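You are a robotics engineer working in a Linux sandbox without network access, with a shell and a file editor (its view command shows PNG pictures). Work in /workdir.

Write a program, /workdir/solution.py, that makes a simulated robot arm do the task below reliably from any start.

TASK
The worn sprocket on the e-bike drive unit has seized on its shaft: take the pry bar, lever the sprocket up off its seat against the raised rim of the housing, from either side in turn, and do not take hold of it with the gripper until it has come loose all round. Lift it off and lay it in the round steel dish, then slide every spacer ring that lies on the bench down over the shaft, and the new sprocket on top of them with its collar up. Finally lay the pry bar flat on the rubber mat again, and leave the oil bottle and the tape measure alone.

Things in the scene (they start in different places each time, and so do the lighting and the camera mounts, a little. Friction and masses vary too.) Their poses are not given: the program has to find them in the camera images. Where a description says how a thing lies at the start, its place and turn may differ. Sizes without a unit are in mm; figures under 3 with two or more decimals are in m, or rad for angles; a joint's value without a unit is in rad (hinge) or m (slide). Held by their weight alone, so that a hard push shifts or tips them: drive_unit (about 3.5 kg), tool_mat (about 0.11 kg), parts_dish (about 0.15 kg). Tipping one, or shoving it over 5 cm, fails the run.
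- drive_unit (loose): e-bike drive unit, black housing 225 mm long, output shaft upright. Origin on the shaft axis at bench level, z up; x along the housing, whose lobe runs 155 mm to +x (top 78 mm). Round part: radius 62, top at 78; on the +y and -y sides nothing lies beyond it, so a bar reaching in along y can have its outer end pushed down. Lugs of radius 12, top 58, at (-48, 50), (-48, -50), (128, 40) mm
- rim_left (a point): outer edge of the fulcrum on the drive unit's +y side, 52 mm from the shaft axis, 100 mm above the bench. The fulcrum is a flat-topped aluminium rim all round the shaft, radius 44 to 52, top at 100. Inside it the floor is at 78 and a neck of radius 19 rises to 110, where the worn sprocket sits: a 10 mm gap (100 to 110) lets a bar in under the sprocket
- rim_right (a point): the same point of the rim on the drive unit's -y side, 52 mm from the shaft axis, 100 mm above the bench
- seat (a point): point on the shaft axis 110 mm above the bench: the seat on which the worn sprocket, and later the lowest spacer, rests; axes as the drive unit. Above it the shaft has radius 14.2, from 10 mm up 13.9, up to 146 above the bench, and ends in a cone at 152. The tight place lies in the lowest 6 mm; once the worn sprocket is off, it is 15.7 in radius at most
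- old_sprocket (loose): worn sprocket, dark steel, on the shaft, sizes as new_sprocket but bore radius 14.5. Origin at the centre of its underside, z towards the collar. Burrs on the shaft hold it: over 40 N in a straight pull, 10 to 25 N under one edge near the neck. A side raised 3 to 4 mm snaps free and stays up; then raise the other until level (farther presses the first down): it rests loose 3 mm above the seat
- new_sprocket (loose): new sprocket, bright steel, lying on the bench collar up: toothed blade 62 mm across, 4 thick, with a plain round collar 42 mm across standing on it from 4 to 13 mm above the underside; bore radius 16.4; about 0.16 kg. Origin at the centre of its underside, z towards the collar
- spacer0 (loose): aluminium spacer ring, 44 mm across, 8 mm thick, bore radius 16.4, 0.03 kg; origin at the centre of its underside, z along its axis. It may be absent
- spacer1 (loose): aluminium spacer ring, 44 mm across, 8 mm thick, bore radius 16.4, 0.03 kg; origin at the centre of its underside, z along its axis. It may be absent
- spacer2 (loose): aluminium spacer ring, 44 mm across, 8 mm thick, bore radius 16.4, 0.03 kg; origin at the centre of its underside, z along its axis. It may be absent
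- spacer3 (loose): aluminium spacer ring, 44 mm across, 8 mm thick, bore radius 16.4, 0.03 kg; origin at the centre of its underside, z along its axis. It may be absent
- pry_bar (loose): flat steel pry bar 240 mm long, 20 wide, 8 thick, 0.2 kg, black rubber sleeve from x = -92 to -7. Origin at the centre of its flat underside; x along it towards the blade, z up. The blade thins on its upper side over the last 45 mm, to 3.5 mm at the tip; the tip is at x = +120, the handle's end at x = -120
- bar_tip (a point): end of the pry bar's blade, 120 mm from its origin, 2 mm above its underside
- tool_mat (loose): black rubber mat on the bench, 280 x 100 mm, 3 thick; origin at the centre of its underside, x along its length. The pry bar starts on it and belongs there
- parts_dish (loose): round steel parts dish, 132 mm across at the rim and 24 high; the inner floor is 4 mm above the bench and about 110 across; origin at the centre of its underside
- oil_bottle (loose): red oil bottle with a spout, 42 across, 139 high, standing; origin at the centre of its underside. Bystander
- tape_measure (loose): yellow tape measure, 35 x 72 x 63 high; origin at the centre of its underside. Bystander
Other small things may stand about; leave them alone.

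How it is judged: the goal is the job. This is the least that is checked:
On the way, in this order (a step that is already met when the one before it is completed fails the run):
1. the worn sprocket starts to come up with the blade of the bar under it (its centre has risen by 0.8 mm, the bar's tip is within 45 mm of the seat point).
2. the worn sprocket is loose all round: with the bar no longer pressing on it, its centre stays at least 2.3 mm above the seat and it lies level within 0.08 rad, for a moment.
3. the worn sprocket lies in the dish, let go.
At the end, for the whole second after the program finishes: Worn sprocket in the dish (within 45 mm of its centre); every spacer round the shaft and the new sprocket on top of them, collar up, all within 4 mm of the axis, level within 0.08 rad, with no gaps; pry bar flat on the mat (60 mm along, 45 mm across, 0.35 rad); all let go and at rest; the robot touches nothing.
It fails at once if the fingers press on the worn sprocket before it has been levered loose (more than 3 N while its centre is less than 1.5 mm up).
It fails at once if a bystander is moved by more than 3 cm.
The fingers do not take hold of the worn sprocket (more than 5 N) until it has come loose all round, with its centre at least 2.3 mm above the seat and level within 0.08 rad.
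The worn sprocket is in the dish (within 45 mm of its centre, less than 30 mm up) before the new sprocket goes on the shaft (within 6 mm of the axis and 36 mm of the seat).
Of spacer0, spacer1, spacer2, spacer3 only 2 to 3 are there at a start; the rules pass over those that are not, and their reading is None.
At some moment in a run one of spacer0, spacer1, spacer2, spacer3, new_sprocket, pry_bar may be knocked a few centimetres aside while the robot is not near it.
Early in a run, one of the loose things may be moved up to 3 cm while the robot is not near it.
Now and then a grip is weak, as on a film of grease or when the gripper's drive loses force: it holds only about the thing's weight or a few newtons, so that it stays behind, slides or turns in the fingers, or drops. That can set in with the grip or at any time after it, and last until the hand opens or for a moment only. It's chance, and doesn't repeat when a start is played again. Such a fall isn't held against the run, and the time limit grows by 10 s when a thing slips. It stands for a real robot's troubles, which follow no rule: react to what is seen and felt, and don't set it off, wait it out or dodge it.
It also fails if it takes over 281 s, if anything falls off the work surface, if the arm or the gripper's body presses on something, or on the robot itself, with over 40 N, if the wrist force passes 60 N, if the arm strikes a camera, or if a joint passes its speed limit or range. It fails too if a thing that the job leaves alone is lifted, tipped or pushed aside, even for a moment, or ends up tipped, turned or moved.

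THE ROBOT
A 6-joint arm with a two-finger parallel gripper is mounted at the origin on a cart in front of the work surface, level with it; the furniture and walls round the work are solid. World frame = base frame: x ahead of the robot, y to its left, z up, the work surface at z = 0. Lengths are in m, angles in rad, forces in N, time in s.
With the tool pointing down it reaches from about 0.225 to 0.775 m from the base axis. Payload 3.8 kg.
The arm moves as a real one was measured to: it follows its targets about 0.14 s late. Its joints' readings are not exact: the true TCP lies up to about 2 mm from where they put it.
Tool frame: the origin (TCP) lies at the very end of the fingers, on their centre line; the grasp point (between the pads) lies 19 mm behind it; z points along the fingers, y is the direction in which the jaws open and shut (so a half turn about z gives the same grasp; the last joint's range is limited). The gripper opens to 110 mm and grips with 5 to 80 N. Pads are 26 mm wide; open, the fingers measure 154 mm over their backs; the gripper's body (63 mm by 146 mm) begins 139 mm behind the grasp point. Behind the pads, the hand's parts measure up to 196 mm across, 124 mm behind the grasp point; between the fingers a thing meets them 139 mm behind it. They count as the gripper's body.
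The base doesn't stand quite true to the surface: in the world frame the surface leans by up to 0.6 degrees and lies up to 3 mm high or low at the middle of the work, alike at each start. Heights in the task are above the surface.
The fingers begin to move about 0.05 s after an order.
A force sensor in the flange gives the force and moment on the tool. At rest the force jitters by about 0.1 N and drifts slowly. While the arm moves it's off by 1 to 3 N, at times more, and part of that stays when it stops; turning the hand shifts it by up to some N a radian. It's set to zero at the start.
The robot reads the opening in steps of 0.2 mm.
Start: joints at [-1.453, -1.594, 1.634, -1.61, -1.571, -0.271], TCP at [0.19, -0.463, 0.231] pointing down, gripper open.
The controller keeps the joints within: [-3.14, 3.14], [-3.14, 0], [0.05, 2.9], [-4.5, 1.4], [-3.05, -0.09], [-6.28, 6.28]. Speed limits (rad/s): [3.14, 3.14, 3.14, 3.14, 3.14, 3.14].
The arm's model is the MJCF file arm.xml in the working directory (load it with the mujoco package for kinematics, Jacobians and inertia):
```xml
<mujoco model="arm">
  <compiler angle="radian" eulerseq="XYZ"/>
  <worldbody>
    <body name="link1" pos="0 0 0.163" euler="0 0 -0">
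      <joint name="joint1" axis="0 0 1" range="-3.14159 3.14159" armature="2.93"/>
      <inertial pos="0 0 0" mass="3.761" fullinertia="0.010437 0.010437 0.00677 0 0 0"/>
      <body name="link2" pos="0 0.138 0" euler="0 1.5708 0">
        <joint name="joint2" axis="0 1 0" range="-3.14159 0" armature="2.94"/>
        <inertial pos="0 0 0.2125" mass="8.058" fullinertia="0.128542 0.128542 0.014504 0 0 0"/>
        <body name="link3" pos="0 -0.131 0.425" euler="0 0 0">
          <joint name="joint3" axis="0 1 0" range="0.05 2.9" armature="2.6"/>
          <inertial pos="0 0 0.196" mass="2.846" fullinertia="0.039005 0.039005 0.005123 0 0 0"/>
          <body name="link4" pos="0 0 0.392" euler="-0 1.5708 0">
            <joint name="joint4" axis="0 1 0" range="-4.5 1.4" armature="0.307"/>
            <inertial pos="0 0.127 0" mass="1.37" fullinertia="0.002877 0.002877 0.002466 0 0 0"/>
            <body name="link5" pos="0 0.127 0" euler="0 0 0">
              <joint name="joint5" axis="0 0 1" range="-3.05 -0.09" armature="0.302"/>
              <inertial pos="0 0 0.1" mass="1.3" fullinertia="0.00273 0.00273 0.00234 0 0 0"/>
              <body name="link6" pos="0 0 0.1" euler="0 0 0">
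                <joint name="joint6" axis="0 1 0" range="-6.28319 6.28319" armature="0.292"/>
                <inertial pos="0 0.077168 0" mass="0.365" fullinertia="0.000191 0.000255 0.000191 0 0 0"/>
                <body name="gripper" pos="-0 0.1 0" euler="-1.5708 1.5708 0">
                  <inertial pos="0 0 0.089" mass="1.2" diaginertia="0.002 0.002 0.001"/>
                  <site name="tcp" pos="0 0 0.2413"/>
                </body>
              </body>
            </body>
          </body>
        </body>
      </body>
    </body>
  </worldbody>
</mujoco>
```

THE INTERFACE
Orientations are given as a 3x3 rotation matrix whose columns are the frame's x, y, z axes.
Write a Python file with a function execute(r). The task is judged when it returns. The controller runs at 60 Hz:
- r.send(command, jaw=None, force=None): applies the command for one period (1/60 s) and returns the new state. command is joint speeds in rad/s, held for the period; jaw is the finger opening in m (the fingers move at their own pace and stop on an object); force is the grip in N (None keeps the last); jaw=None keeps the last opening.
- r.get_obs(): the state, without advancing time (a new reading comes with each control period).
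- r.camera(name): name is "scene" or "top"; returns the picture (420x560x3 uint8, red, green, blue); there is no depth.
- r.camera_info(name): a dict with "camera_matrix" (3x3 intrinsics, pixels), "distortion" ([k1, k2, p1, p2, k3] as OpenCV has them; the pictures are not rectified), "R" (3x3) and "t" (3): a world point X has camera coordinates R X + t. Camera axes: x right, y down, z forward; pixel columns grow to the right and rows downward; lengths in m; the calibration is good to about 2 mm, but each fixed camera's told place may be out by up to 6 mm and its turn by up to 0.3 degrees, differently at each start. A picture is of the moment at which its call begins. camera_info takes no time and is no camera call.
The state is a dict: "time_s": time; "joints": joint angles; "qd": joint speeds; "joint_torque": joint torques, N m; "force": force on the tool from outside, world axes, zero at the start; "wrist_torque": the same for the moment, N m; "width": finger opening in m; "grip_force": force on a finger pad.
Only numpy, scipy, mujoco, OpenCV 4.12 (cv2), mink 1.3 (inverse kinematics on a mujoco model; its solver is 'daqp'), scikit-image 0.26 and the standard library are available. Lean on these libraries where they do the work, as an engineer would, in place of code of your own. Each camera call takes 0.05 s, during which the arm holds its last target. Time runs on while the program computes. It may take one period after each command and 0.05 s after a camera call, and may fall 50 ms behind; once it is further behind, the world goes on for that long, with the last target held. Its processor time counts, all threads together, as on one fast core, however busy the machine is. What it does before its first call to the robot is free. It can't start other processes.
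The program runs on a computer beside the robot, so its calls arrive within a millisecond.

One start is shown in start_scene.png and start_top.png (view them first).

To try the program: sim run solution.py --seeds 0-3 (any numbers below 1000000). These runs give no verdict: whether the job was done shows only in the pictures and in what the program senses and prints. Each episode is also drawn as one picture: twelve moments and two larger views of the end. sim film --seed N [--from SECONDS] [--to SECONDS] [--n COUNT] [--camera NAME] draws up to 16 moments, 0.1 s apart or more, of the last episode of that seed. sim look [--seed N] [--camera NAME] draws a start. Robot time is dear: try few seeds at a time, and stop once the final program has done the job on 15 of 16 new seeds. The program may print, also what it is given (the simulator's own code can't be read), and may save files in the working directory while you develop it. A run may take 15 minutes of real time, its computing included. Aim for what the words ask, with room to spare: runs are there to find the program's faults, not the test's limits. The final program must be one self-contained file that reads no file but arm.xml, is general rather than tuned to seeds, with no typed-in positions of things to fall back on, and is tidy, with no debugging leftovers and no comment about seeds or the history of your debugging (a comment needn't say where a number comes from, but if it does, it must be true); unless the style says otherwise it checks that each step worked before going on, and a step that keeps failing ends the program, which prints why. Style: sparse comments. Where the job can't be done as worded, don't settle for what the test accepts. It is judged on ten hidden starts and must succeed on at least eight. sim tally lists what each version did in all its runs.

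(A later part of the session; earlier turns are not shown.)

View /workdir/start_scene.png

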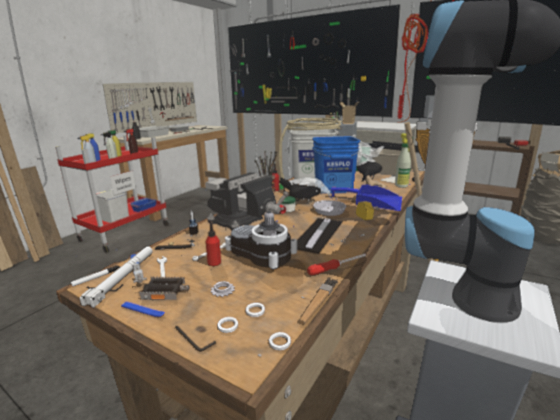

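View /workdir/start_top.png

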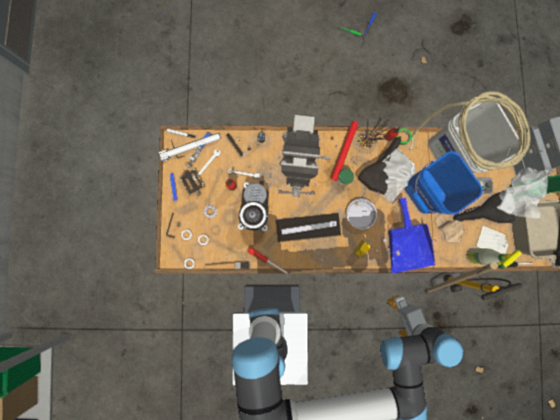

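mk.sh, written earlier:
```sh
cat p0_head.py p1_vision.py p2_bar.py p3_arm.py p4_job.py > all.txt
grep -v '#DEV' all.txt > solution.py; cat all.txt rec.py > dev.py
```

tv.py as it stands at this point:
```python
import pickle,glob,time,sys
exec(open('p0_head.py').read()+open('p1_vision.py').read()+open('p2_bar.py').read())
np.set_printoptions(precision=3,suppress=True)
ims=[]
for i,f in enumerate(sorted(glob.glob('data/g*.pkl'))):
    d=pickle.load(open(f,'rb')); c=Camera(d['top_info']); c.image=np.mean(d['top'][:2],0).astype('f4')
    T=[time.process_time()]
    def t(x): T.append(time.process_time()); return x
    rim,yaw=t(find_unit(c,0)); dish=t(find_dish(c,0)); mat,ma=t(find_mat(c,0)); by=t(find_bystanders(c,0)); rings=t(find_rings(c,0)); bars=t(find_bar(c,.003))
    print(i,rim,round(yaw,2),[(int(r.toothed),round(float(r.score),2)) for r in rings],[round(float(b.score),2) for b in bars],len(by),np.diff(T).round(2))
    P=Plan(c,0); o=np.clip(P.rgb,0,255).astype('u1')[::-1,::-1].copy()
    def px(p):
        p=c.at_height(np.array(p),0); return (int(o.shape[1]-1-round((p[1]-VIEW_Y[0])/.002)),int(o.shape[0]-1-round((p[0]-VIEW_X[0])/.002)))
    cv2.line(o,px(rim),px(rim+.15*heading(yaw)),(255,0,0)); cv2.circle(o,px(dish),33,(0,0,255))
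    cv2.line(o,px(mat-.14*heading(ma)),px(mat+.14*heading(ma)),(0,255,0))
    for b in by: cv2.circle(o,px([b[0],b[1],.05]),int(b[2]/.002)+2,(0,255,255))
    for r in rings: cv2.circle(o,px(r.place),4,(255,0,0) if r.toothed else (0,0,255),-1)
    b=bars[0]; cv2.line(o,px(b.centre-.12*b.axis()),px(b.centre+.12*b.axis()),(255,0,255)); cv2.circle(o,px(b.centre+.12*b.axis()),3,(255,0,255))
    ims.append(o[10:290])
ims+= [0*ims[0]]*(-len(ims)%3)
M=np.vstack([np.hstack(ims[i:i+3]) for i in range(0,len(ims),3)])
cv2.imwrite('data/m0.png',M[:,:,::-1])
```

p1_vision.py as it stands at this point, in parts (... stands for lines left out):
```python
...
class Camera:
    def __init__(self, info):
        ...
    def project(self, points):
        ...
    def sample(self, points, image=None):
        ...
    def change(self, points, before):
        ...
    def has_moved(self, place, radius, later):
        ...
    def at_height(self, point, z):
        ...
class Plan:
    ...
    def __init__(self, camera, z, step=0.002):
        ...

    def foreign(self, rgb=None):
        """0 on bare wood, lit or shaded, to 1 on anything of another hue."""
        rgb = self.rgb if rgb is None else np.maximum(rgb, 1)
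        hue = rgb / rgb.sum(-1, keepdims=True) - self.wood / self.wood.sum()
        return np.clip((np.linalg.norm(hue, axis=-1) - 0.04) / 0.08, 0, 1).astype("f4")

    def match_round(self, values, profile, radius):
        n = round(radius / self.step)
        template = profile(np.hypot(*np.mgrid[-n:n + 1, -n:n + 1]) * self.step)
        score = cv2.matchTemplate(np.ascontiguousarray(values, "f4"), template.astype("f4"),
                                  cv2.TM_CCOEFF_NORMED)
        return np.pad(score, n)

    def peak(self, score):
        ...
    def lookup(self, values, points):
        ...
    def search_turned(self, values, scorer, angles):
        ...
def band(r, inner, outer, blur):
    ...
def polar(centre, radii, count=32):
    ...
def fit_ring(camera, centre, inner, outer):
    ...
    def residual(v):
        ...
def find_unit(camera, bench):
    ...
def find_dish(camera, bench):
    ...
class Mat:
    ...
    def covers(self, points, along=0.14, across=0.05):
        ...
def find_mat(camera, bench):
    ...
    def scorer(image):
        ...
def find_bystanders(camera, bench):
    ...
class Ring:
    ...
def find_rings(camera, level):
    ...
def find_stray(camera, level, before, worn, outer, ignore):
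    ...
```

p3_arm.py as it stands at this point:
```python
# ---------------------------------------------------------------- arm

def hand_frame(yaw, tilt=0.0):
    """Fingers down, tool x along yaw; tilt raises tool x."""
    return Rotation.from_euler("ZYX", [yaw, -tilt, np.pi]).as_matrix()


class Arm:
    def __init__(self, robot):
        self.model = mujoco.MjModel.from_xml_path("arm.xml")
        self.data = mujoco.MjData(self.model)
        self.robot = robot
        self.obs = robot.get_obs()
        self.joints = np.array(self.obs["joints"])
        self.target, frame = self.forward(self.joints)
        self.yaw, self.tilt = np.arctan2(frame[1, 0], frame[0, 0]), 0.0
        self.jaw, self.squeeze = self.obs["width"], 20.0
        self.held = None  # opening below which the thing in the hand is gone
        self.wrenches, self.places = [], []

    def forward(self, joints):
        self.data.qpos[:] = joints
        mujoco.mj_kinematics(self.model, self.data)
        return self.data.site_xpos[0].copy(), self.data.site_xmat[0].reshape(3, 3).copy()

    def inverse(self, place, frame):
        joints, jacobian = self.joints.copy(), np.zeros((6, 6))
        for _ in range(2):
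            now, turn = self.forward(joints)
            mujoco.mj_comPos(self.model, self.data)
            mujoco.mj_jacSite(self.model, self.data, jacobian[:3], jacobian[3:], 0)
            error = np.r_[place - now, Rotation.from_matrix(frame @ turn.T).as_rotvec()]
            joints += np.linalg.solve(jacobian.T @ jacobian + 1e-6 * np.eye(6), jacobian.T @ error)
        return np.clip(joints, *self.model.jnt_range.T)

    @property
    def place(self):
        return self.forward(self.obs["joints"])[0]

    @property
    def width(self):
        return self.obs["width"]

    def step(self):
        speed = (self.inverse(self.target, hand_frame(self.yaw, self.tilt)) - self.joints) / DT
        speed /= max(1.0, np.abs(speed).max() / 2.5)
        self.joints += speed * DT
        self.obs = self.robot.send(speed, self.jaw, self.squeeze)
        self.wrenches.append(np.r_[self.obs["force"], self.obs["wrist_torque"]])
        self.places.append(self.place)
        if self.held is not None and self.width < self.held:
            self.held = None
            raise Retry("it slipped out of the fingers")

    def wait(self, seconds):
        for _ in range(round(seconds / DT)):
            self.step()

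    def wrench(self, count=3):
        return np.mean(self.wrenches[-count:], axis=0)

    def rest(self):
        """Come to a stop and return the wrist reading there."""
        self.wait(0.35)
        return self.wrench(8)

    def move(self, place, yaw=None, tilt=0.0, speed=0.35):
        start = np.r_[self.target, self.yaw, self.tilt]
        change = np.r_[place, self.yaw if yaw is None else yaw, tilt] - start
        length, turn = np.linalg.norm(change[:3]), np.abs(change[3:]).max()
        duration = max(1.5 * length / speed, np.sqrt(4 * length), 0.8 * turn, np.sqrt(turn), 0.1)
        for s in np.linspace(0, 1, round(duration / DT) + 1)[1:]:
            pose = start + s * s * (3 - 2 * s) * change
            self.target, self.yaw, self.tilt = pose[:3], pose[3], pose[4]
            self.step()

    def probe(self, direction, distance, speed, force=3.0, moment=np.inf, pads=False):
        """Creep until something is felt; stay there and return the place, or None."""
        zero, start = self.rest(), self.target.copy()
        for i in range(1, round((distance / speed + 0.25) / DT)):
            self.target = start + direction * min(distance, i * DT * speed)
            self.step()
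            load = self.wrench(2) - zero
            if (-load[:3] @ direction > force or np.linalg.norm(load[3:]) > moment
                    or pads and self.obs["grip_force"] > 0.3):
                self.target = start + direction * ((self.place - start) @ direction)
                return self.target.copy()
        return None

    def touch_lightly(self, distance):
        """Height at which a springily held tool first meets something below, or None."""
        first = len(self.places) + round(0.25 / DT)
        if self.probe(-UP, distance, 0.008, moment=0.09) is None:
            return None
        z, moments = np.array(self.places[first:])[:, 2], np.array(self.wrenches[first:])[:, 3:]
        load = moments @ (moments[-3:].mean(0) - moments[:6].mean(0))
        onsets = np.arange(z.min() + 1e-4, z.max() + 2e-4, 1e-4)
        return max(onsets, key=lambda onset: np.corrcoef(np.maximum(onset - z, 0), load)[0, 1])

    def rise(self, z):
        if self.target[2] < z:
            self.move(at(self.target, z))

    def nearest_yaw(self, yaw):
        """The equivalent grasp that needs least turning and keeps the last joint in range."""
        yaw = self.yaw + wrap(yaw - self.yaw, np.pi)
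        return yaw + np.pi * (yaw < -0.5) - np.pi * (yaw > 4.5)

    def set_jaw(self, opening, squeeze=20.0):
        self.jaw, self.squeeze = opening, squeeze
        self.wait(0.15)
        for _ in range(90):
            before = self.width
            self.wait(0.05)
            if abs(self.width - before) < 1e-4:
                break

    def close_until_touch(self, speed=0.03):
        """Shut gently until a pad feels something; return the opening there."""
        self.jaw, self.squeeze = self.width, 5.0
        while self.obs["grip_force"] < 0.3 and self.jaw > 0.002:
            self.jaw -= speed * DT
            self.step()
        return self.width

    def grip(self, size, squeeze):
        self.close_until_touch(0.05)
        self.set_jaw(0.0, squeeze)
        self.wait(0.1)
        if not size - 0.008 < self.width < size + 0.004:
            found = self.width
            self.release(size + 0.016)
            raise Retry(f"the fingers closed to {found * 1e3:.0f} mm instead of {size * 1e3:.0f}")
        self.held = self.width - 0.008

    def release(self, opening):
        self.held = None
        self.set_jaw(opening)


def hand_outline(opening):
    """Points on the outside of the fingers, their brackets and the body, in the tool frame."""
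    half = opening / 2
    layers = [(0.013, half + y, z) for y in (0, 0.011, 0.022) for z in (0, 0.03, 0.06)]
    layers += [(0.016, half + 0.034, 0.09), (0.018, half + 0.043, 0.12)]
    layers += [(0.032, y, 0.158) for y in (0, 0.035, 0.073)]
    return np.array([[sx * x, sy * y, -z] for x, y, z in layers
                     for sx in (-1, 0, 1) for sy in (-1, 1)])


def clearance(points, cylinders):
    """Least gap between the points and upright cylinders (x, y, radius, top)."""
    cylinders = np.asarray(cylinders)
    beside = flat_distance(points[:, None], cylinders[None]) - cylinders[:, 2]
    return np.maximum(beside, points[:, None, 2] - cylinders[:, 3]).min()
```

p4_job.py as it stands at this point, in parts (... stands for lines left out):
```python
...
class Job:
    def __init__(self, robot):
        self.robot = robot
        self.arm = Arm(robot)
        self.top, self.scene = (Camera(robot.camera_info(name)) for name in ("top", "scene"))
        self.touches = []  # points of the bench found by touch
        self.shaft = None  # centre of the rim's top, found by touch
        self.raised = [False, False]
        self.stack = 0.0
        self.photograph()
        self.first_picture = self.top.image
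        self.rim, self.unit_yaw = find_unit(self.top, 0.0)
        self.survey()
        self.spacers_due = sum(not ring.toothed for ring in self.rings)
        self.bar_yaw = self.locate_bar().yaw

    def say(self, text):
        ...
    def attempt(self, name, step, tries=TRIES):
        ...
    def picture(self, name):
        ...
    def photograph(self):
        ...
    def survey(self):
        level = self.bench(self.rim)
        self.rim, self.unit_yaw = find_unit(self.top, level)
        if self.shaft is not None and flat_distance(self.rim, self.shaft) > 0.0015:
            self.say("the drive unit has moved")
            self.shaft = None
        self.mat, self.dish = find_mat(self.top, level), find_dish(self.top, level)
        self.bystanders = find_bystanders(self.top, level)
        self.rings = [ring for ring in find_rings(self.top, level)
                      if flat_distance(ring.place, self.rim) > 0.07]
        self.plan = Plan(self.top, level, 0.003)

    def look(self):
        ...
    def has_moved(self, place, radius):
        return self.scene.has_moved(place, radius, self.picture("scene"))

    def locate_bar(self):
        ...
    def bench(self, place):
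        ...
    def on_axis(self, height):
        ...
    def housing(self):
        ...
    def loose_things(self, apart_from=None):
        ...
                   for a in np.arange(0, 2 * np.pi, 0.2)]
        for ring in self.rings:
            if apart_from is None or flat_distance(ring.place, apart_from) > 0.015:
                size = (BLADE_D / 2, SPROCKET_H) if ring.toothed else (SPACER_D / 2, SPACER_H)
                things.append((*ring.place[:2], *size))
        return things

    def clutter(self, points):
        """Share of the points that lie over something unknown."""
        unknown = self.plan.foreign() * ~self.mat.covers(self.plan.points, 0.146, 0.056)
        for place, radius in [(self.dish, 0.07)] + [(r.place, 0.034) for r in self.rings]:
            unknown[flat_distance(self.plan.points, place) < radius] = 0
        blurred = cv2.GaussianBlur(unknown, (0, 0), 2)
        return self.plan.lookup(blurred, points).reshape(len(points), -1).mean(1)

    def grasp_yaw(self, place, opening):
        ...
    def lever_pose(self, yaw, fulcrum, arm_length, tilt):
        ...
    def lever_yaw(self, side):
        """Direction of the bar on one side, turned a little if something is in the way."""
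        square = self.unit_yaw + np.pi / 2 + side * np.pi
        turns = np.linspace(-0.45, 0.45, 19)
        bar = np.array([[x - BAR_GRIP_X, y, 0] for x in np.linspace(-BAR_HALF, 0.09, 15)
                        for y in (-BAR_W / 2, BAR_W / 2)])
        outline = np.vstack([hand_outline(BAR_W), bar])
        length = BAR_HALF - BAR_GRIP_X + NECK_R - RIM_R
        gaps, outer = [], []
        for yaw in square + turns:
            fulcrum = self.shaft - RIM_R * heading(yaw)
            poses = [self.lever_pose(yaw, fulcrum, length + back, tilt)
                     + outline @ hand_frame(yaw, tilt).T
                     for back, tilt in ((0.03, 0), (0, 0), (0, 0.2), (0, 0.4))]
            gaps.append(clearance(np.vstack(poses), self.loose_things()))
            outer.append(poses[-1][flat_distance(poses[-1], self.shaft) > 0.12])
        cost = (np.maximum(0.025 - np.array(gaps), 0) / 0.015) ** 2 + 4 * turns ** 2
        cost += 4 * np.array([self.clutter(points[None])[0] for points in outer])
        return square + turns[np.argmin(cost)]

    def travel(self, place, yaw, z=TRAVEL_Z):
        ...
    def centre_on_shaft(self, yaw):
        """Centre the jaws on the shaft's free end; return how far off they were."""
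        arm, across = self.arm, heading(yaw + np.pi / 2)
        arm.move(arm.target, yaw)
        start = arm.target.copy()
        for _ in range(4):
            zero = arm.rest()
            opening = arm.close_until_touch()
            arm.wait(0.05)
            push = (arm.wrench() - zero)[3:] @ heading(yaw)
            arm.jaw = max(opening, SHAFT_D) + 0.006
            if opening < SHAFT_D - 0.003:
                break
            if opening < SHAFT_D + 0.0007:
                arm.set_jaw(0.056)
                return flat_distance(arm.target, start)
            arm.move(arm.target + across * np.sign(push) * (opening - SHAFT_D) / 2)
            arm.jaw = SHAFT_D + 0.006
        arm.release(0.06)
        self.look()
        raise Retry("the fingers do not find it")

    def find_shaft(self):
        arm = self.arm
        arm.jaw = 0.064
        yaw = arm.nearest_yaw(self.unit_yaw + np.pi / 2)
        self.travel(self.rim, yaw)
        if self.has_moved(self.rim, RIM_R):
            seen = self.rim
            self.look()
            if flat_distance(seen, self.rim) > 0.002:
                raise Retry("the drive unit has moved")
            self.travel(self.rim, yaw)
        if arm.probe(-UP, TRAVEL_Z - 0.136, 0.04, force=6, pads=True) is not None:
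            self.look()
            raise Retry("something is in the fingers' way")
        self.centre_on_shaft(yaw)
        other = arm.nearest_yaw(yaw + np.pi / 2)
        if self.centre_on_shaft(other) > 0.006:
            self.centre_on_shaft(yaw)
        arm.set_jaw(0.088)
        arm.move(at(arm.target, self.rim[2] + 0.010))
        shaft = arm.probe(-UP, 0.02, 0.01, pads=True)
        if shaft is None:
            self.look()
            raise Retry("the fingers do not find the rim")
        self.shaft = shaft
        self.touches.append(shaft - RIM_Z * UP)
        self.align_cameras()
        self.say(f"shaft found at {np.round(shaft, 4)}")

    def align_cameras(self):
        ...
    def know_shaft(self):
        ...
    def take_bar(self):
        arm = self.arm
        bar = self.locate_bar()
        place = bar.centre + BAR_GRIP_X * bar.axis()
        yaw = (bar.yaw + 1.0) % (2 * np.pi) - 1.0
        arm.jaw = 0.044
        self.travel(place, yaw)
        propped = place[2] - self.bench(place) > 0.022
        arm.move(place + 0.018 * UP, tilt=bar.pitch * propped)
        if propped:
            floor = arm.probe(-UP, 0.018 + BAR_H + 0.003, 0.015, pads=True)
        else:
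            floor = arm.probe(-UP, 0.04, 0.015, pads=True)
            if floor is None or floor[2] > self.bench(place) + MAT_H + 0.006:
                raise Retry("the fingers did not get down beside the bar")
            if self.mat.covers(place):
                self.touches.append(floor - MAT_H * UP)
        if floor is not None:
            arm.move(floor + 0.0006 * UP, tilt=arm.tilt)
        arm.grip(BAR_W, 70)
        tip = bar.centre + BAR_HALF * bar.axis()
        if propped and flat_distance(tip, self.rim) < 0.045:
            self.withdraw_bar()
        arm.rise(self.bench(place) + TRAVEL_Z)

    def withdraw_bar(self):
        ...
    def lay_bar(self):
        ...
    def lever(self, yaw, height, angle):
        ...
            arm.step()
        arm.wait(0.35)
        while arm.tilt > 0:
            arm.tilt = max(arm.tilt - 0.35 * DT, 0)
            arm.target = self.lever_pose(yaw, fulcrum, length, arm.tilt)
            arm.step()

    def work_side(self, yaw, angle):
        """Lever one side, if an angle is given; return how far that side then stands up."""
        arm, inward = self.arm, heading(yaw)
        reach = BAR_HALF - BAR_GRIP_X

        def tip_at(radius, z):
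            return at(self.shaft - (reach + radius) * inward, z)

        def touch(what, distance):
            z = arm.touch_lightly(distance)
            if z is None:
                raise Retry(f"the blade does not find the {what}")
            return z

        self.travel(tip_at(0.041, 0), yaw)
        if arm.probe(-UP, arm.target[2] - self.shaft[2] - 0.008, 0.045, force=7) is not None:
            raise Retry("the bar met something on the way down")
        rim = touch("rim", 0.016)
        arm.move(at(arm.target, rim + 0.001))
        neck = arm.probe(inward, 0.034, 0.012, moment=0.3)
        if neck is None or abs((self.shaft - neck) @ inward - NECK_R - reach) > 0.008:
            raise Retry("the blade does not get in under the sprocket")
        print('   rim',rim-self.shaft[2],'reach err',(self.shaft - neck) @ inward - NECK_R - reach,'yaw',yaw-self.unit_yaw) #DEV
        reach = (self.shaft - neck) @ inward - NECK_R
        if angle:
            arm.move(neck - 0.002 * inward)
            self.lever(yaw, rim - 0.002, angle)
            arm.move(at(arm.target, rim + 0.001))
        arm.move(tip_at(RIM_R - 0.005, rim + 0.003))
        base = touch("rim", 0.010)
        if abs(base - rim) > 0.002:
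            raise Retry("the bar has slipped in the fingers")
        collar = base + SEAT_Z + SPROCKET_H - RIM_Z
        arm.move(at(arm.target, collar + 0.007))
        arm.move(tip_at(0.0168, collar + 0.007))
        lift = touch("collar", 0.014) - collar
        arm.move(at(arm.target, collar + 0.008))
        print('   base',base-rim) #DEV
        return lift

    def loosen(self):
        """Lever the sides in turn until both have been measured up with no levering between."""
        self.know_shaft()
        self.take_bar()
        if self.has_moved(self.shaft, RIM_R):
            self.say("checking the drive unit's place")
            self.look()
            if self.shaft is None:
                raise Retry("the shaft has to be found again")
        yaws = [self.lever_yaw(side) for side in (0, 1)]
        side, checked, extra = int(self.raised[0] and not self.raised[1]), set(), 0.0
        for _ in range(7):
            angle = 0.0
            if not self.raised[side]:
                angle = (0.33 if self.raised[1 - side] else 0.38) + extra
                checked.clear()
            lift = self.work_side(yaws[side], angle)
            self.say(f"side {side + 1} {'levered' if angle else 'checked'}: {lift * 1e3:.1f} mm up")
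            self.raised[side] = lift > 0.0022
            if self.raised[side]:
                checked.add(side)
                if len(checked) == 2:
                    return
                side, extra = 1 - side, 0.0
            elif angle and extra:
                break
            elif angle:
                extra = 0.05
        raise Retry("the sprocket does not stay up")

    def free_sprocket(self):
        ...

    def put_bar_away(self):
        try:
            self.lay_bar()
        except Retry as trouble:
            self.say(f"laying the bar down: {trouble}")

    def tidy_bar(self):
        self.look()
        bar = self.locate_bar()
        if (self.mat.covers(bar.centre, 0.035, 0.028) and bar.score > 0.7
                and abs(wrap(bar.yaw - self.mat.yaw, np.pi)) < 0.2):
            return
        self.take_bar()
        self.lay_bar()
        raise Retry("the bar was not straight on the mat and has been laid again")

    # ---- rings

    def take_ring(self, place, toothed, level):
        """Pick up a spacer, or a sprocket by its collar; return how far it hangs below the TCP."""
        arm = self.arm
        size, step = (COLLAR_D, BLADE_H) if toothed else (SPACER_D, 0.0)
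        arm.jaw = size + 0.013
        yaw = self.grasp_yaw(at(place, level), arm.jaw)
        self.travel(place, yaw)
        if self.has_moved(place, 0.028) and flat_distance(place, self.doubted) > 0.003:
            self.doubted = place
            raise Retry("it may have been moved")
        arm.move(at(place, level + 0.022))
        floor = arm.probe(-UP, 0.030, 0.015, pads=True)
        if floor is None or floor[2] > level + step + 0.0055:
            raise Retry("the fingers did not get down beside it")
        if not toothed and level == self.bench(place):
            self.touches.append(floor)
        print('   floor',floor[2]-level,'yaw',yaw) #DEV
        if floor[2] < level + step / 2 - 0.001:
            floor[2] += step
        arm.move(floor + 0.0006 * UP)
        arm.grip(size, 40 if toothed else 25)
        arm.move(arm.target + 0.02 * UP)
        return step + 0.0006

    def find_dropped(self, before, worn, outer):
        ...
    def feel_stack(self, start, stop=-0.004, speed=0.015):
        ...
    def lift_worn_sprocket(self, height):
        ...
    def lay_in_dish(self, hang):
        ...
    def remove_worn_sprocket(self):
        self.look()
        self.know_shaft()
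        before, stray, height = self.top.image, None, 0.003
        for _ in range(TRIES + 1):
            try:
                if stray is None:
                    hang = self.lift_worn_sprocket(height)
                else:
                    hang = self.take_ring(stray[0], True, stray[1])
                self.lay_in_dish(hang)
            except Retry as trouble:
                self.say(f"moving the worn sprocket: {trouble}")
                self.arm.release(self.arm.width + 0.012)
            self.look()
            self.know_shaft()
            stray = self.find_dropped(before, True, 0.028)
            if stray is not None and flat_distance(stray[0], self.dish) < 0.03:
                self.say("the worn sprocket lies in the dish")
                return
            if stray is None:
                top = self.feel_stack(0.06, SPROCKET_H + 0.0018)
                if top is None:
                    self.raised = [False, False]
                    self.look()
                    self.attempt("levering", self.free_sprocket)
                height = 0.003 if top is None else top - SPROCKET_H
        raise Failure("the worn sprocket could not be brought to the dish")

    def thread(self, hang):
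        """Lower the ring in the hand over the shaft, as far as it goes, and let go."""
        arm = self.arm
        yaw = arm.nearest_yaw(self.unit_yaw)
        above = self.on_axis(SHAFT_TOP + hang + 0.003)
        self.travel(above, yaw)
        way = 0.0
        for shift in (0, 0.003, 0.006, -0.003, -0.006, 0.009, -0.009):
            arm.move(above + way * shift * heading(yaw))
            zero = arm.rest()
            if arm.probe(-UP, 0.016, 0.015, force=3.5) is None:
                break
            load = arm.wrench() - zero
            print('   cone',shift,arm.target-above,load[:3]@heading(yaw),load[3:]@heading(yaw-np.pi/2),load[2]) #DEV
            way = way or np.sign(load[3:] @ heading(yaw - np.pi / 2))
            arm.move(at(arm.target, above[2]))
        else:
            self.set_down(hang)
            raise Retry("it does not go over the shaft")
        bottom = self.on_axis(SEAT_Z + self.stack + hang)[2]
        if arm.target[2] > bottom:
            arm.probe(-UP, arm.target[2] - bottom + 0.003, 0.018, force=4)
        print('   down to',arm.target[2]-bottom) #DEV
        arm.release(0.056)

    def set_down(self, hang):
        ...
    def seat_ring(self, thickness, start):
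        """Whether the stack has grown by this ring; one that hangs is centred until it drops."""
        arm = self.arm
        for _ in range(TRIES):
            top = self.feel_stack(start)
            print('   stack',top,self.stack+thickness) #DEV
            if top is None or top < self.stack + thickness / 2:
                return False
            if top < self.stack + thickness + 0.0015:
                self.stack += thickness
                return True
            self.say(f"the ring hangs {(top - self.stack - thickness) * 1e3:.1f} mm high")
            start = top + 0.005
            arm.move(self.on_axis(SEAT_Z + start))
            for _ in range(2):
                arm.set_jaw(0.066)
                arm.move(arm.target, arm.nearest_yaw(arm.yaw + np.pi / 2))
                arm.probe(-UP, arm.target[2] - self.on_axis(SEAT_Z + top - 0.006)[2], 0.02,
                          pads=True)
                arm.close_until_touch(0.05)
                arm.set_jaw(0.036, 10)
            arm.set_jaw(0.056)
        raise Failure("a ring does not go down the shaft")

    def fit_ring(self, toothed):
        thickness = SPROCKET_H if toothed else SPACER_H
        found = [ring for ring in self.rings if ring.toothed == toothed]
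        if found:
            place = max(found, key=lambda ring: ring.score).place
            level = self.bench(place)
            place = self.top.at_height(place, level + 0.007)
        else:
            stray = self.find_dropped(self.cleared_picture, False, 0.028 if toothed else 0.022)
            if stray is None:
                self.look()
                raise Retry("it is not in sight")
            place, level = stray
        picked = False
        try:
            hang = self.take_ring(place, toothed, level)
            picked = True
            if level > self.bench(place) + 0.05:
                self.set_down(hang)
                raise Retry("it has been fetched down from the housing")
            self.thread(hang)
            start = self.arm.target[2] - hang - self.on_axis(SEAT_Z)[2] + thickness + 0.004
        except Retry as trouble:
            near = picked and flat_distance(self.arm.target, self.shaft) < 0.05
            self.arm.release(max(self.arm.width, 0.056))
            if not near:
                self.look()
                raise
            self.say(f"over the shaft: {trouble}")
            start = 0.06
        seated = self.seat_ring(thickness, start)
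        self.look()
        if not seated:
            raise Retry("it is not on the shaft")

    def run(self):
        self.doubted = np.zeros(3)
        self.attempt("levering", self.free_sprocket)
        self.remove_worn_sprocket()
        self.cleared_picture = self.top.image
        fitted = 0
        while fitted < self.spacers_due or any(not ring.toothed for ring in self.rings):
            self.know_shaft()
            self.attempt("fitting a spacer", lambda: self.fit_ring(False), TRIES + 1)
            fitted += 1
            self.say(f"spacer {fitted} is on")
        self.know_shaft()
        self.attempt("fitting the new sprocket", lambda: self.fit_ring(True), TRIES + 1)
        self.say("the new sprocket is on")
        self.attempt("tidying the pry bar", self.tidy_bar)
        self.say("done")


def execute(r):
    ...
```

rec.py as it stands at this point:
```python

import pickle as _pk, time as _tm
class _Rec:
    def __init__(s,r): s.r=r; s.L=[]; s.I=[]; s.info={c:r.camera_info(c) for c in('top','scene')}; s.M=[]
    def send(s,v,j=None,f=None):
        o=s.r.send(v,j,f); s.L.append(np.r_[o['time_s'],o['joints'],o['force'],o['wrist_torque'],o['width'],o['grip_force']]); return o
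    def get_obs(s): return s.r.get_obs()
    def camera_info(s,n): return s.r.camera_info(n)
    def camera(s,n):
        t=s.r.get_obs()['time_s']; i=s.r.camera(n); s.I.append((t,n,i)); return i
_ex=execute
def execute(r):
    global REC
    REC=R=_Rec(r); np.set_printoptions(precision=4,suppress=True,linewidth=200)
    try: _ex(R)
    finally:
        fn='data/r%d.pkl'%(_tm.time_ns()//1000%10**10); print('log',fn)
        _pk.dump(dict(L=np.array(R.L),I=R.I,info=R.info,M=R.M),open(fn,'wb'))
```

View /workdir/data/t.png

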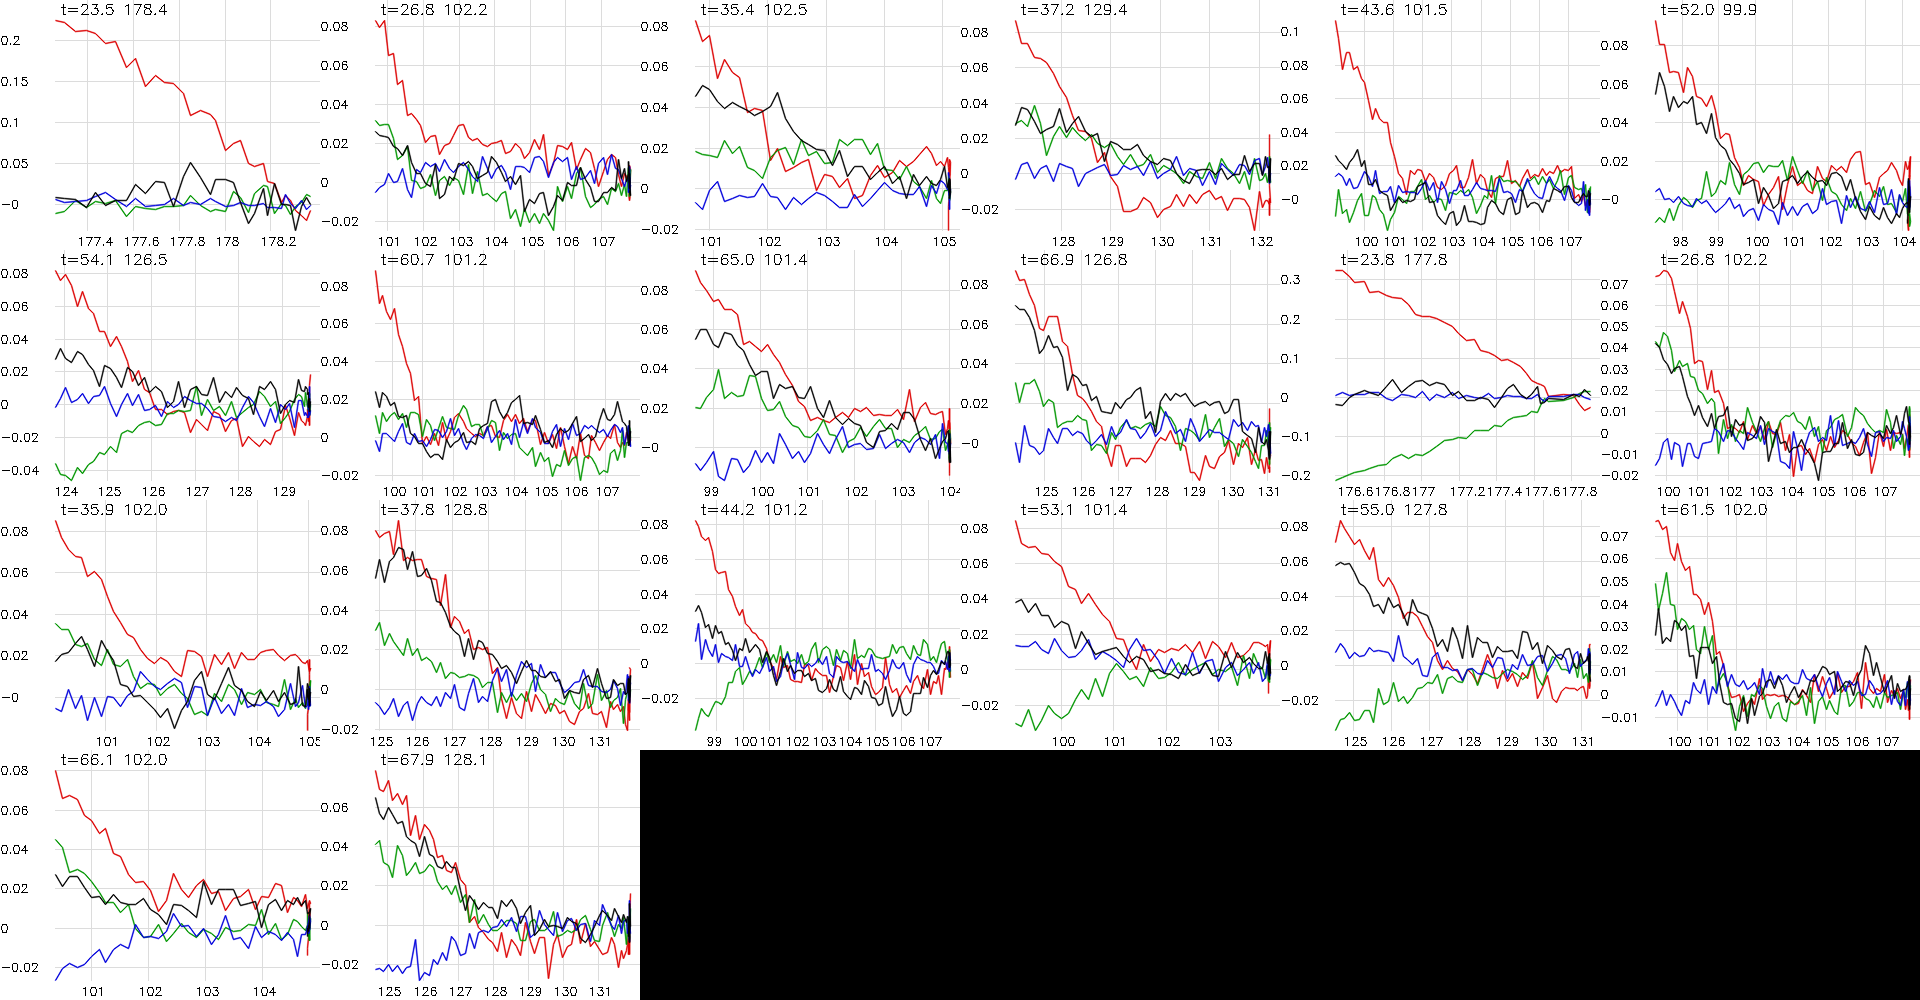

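```bash
cd /workdir; cat > ed.py <<'E'
def ed(fn,*pairs):
    s=open(fn).read()
    for a,b in pairs:
        assert s.count(a)==1,(s.count(a),a)
        s=s.replace(a,b)
    open(fn,'w').write(s)
E
python - <<'E'
from ed import ed
ed('p1_vision.py',('''    def match_round(''','''    def outlines(self):
        """Thin dark lines, which give away things of the bench's own colour."""
        lines = cv2.morphologyEx(np.log(self.rgb[..., 0]), cv2.MORPH_BLACKHAT, np.ones((5, 5), "u1"))
        lines = np.clip((lines - 0.08) / 0.1, 0, 1)
        return cv2.dilate(lines, np.ones((3, 3), "u1"))

    def match_round('''))
ed('p3_arm.py',('''        self.close_until_touch(0.05)
        self.set_jaw(0.0, squeeze)
        self.wait(0.1)
        if not size - 0.008 < self.width < size + 0.004:
            found = self.width
            self.release(size + 0.016)
            raise Retry(f"the fingers closed to {found * 1e3:.0f} mm instead of {size * 1e3:.0f}")
        self.held = self.width - 0.008
''','''        opening = self.jaw
        self.close_until_touch(0.05)
        self.set_jaw(0.0, squeeze)
        self.wait(0.1)
        width, force = self.width, self.obs["grip_force"]
        if not size - 0.009 < width < size + 0.004 or force < squeeze / 2:
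            self.release(opening)
            raise Retry(f"poor grip, {force:.0f} N at {width * 1e3:.0f} mm")
        self.held = width - 0.008
'''))
ed('p4_job.py',
('''        self.raised = [False, False]
        self.stack = 0.0
''','''        self.blocked = []  # spots where a finger could not get down
        self.doubted = None  # last place that got a second look
        self.raised = [False, False]
        self.reach = {}  # from the TCP to the bar's tip, felt on each side
        self.stack = 0.0
        self.cleared_picture = None
'''),
("        self.doubted = np.zeros(3)\n",""),
('''> 0.0015:
            self.say("the drive unit has moved")
            self.shaft = None
''','''> 0.002:
            self.say("the drive unit has moved")
            self.shaft = self.rim.copy() if self.stack else None
'''),
('''        return self.scene.has_moved(place, radius, self.picture("scene"))
''','''        """Whether a thing needs a second look; it gets only one in the same place."""
        if self.doubted is not None and flat_distance(place, self.doubted) < 0.002:
            return False
        moved = self.scene.has_moved(place, radius, self.picture("scene"))
        if moved:
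            self.doubted = place
        return moved
'''),
('''            seen = self.rim
            self.look()
            if flat_distance(seen, self.rim) > 0.002:
                raise Retry("the drive unit has moved")
            self.travel(self.rim, yaw)
''','''            self.look()
            raise Retry("the drive unit may have been moved")
'''),
(''' and flat_distance(place, self.doubted) > 0.003:
            self.doubted = place
''',''':
'''),
('''        unknown = self.plan.foreign() * ~self.mat.covers(self.plan.points, 0.146, 0.056)
        for place, radius in [(self.dish, 0.07)] + [(r.place, 0.034) for r in self.rings]:
            unknown[flat_distance(self.plan.points, place) < radius] = 0
        blurred = cv2.GaussianBlur(unknown, (0, 0), 2)
        return self.plan.lookup(blurred, points).reshape(len(points), -1).mean(1)
''','''        plan = self.plan
        unknown = np.maximum(plan.foreign(), plan.outlines())
        unknown[self.mat.covers(plan.points, 0.146, 0.056)] = 0
        for place, radius in [(self.dish, 0.072)] + [(r.place, 0.034) for r in self.rings]:
            unknown[flat_distance(plan.points, place) < radius] = 0
        for spot in self.blocked:
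            unknown[flat_distance(plan.points, spot) < 0.018] += 1
        unknown = cv2.GaussianBlur(unknown, (0, 0), 2)
        return [plan.lookup(unknown, points).mean() for points in groups]
'''),
('''    def clutter(self, points):
        """Share of the points that lie over something unknown."""''','''    def clutter(self, groups):
        """For each group of points, the share that lies over something unknown."""'''),
("return [plan.lookup(unknown, points).mean() for points in groups]","return np.array([plan.lookup(unknown, points).mean() for points in groups])"),
("cost += 4 * np.array([self.clutter(points[None])[0] for points in outer])","cost += 4 * self.clutter(outer)"),
('''        if floor is None or floor[2] > level + step + 0.0055:
''','''        if floor is None or floor[2] > level + step + 0.0045:
            finger = (arm.jaw / 2 + 0.011) * heading(yaw + np.pi / 2)
            self.blocked += [place + finger, place - finger]
'''),
("        arm.grip(BAR_W, 70)\n","        arm.grip(BAR_W, 70)\n        self.reach = {}\n"),
('''    def work_side(self, yaw, angle):''','''    def work_side(self, side, yaw, angle):'''),
("self.work_side(yaws[side], angle)","self.work_side(side, yaws[side], angle)"),
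('''        reach = BAR_HALF - BAR_GRIP_X

''','''        reach = self.reach.get(side, BAR_HALF - BAR_GRIP_X)
        check_only = not angle and side in self.reach

'''),
('''        self.travel(tip_at(0.041, 0), yaw)
        if arm.probe(-UP, arm.target[2] - self.shaft[2] - 0.008, 0.045, force=7) is not None:
            raise Retry("the bar met something on the way down")
        rim = touch("rim", 0.016)
        arm.move(at(arm.target, rim + 0.001))
        neck = arm.probe(inward, 0.034, 0.012, moment=0.3)
        if neck is None or abs((self.shaft - neck) @ inward - NECK_R - reach) > 0.008:
            raise Retry("the blade does not get in under the sprocket")
        print('   rim',rim-self.shaft[2],'reach err',(self.shaft - neck) @ inward - NECK_R - reach,'yaw',yaw-self.unit_yaw) #DEV
        reach = (self.shaft - neck) @ inward - NECK_R
        if angle:
            arm.move(neck - 0.002 * inward)
            self.lever(yaw, rim - 0.002, angle)
            arm.move(at(arm.target, rim + 0.001))
        arm.move(tip_at(RIM_R - 0.005, rim + 0.003))
        base = touch("rim", 0.010)
        if abs(base - rim) > 0.002:
            raise Retry("the bar has slipped in the fingers")
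''','''        self.travel(tip_at(RIM_R - 0.005 if check_only else 0.040, 0), yaw)
        if arm.probe(-UP, arm.target[2] - self.shaft[2] - 0.008, 0.05, 7, 0.2) is not None:
            raise Retry("the bar met something on the way down")
        base = rim = touch("rim", 0.016)
        if not check_only:
            arm.move(at(arm.target, rim + 0.001))
            neck = arm.probe(inward, 0.034, 0.012, moment=0.3)
            if neck is None or abs((self.shaft - neck) @ inward - NECK_R - reach) > 0.009:
                raise Retry("the blade does not get in under the sprocket")
            print('   rim %.1f reach err %.1f yaw %.2f'%((rim-self.shaft[2])*1e3,((self.shaft - neck) @ inward - NECK_R - reach)*1e3,wrap(yaw-self.unit_yaw-np.pi/2,np.pi))) #DEV
            reach = self.reach[side] = (self.shaft - neck) @ inward - NECK_R
            if angle:
                arm.move(neck - 0.002 * inward)
                self.lever(yaw, rim - 0.002, angle)
                arm.move(at(arm.target, rim + 0.001))
            arm.move(tip_at(RIM_R - 0.005, rim + 0.004))
            base = touch("rim", 0.012)
            if abs(base - rim) > 0.003:
                raise Retry("the bar has slipped in the fingers")
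'''),
("print('   base',base-rim)","print('   base %.1f'%((base-rim)*1e3))"),
("side, checked, extra = int(self.raised[0] and not self.raised[1]), set(), 0.0","side, lifts, extra = int(self.raised[0] and not self.raised[1]), {}, 0.0"),
("                checked.clear()\n","                lifts.clear()\n"),
('''            self.raised[side] = lift > 0.0022
            if self.raised[side]:
                checked.add(side)
                if len(checked) == 2:
                    return
''','''            self.raised[side] = lift > 0.0018 and lift + lifts.get(1 - side, 1.0) > 0.005
            if self.raised[side]:
                lifts[side] = lift
                if len(lifts) == 2:
                    return
'''),
('''    def tidy_bar(self):
        self.look()
''','''    def tidy_bar(self):
'''),
('''        self.take_bar()
        self.lay_bar()
        raise Retry("the bar was not straight on the mat and has been laid again")
''','''        try:
            self.take_bar()
            self.lay_bar()
        finally:
            self.arm.release(0.044)
            self.look()
        raise Retry("the bar was not straight on the mat and has been laid again")
'''),
('''    def fit_ring(self, toothed):
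''','''    def stack_ring(self, toothed):
        self.know_shaft()
'''),
('''            self.know_shaft()
            self.attempt("fitting a spacer", lambda: self.fit_ring(False)''','''            self.attempt("fitting a spacer", lambda: self.stack_ring(False)'''),
('''        self.know_shaft()
        self.attempt("fitting the new sprocket", lambda: self.fit_ring(True)''','''        self.attempt("fitting the new sprocket", lambda: self.stack_ring(True)'''),
("print('   floor',floor[2]-level,'yaw',yaw)","print('   floor %.1f yaw %.2f'%((floor[2]-level)*1e3,yaw))"),
("print('   down to',arm.target[2]-bottom)","print('   down to %.1f'%((arm.target[2]-bottom)*1e3))"),
("print('   stack',top,self.stack+thickness)","print('   stack',top and round((top-self.stack-thickness)*1e3,1))"),
)
ed('rec.py',("s.M=[]","s.M=[]; s.W=[]; s.wc=0; s.w0=_tm.time()"),
("o['grip_force']]); return o","o['grip_force']]); s.W.append(_tm.time()-s.w0); return o"),
("i=s.r.camera(n);","w=_tm.time(); i=s.r.camera(n); s.wc+=_tm.time()-w;"),
("print('log',fn)","print('log',fn,'wall',round(_tm.time()-R.w0),'cam',round(R.wc))\n        L=np.array(R.L); g=L[:,14]; print('   dips',[round(L[i,0],1) for i in range(12,len(g)-12) if g[i-12:i].min()>24 and g[i]<.9*g[i-1] and L[i+12,13]<L[i-1,13]+.002])"),("M=R.M","M=R.M,W=R.W"))
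E
sh mk.sh; time sim run dev.py --seeds 0,2,3,4
```

```text
seed 0: ran (151.43 s, 3.3 s of it while the program computed)
  peaks (forces smoothed over 0.04 s; joint_speed as a share of its limit): {'wrist_N': 10.8, 'joint_speed': 0.73}
  printed:
      13.7 s  shaft found at [0.5815 0.1437 0.1   ]
       rim 2.6 reach err -0.3 yaw -0.20
       base -0.4
      38.0 s  side 1 levered: 4.7 mm up
       rim 1.5 reach err -0.8 yaw 0.15
       base -1.5
      55.1 s  side 2 levered: 3.2 mm up
       base 0.0
      64.1 s  side 1 checked: 2.8 mm up
      90.0 s  the worn sprocket lies in the dish
       floor 0.2 yaw 1.57
       down to 4.2
       stack -0.7
     105.7 s  spacer 1 is on
       floor 0.2 yaw 0.13
       down to -0.8
       stack -0.7
     120.5 s  spacer 2 is on
       floor -0.0 yaw 2.36
       down to -0.5
       stack -0.7
     135.1 s  spacer 3 is on
       floor 3.5 yaw 1.05
       down to -0.8
       stack -0.9
     149.5 s  the new sprocket is on
     149.5 s  done
    log data/r8363774016.pkl wall 525 cam 41
       dips []
seed 2: ran (148.64 s, 3.66 s of it while the program computed)
  peaks (forces smoothed over 0.04 s; joint_speed as a share of its limit): {'wrist_N': 14.08, 'joint_speed': 0.67}
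  printed:
      13.6 s  shaft found at [0.4852 0.0066 0.1015]
       rim 2.1 reach err -0.6 yaw 0.00
       base 0.1
      36.9 s  side 1 levered: 3.9 mm up
       rim 1.0 reach err -2.2 yaw 0.00
       base 0.3
      53.6 s  side 2 levered: 3.0 mm up
       base 0.0
      62.2 s  side 1 checked: 2.9 mm up
      85.5 s  the worn sprocket lies in the dish
       floor -0.3 yaw 1.18
       down to 4.0
       stack -0.7
     101.8 s  spacer 1 is on
       floor -0.5 yaw 1.57
       down to -0.8
       stack -0.7
     116.9 s  spacer 2 is on
       floor 3.5 yaw 1.05
       down to -0.6
       stack -0.8
     130.9 s  the new sprocket is on
     146.6 s  tidying the pry bar: the bar was not straight on the mat and has been laid again
     146.6 s  done
    log data/r8383805024.pkl wall 545 cam 54
       dips []
seed 3: ran (172.05 s, 4.52 s of it while the program computed)
  peaks (forces smoothed over 0.04 s; joint_speed as a share of its limit): {'wrist_N': 9.98, 'joint_speed': 0.62}
  printed:
      13.7 s  shaft found at [0.4945 0.0553 0.101 ]
       rim 2.2 reach err -0.2 yaw 0.00
       base 0.0
      37.2 s  side 1 levered: 3.8 mm up
       rim 1.4 reach err 0.5 yaw 0.00
       base 0.2
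      53.7 s  side 2 levered: 3.1 mm up
       base 0.0
      62.3 s  side 1 checked: 3.0 mm up
      86.0 s  the worn sprocket lies in the dish
      90.4 s  fitting a spacer: it may have been moved
       floor -0.3 yaw 1.57
       down to -0.4
       stack -0.6
     106.0 s  spacer 1 is on
     108.8 s  fitting a spacer: it may have been moved
       floor -0.0 yaw 1.05
       down to -0.6
       stack -0.6
     122.9 s  spacer 2 is on
     126.2 s  fitting a spacer: it may have been moved
       floor -0.3 yaw 1.57
       down to -0.5
       stack -0.5
     140.3 s  spacer 3 is on
       floor 4.2 yaw 1.57
       down to -0.5
       stack -0.6
     154.3 s  the new sprocket is on
     170.1 s  tidying the pry bar: the bar was not straight on the mat and has been laid again
     170.1 s  done
    log data/r8449294579.pkl wall 610 cam 54
       dips []
seed 4: ran (135.58 s, 2.83 s of it while the program computed)
  peaks (forces smoothed over 0.04 s; joint_speed as a share of its limit): {'wrist_N': 12.05, 'joint_speed': 0.69}
  printed:
      14.3 s  shaft found at [0.511  0.1733 0.1002]
       rim 2.0 reach err -2.9 yaw 0.05
       base 0.2
      38.5 s  side 1 levered: 4.1 mm up
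       rim 1.2 reach err -2.2 yaw 0.15
       base -0.3
      55.3 s  side 2 levered: 3.3 mm up
       base 0.0
      64.1 s  side 1 checked: 3.4 mm up
      88.5 s  the worn sprocket lies in the dish
       floor -0.5 yaw 1.70
       down to -0.8
       stack -0.7
     104.4 s  spacer 1 is on
       floor -0.3 yaw 1.31
       down to -0.6
       stack -0.8
     119.8 s  spacer 2 is on
       floor 4.0 yaw 1.57
       down to -0.8
       stack -0.8
     133.7 s  the new sprocket is on
     133.7 s  done
    log data/r8368609271.pkl wall 529 cam 45
       dips []
seed 0 drawn, picture: /workdir/pics/film_30_0.png
seed 2 drawn, picture: /workdir/pics/film_30_2.png
seed 3 drawn, picture: /workdir/pics/film_30_3.png
seed 4 drawn, picture: /workdir/pics/film_30_4.png
4 run

real	10m29.872s
user	0m0.036s
sys	0m0.013s
```

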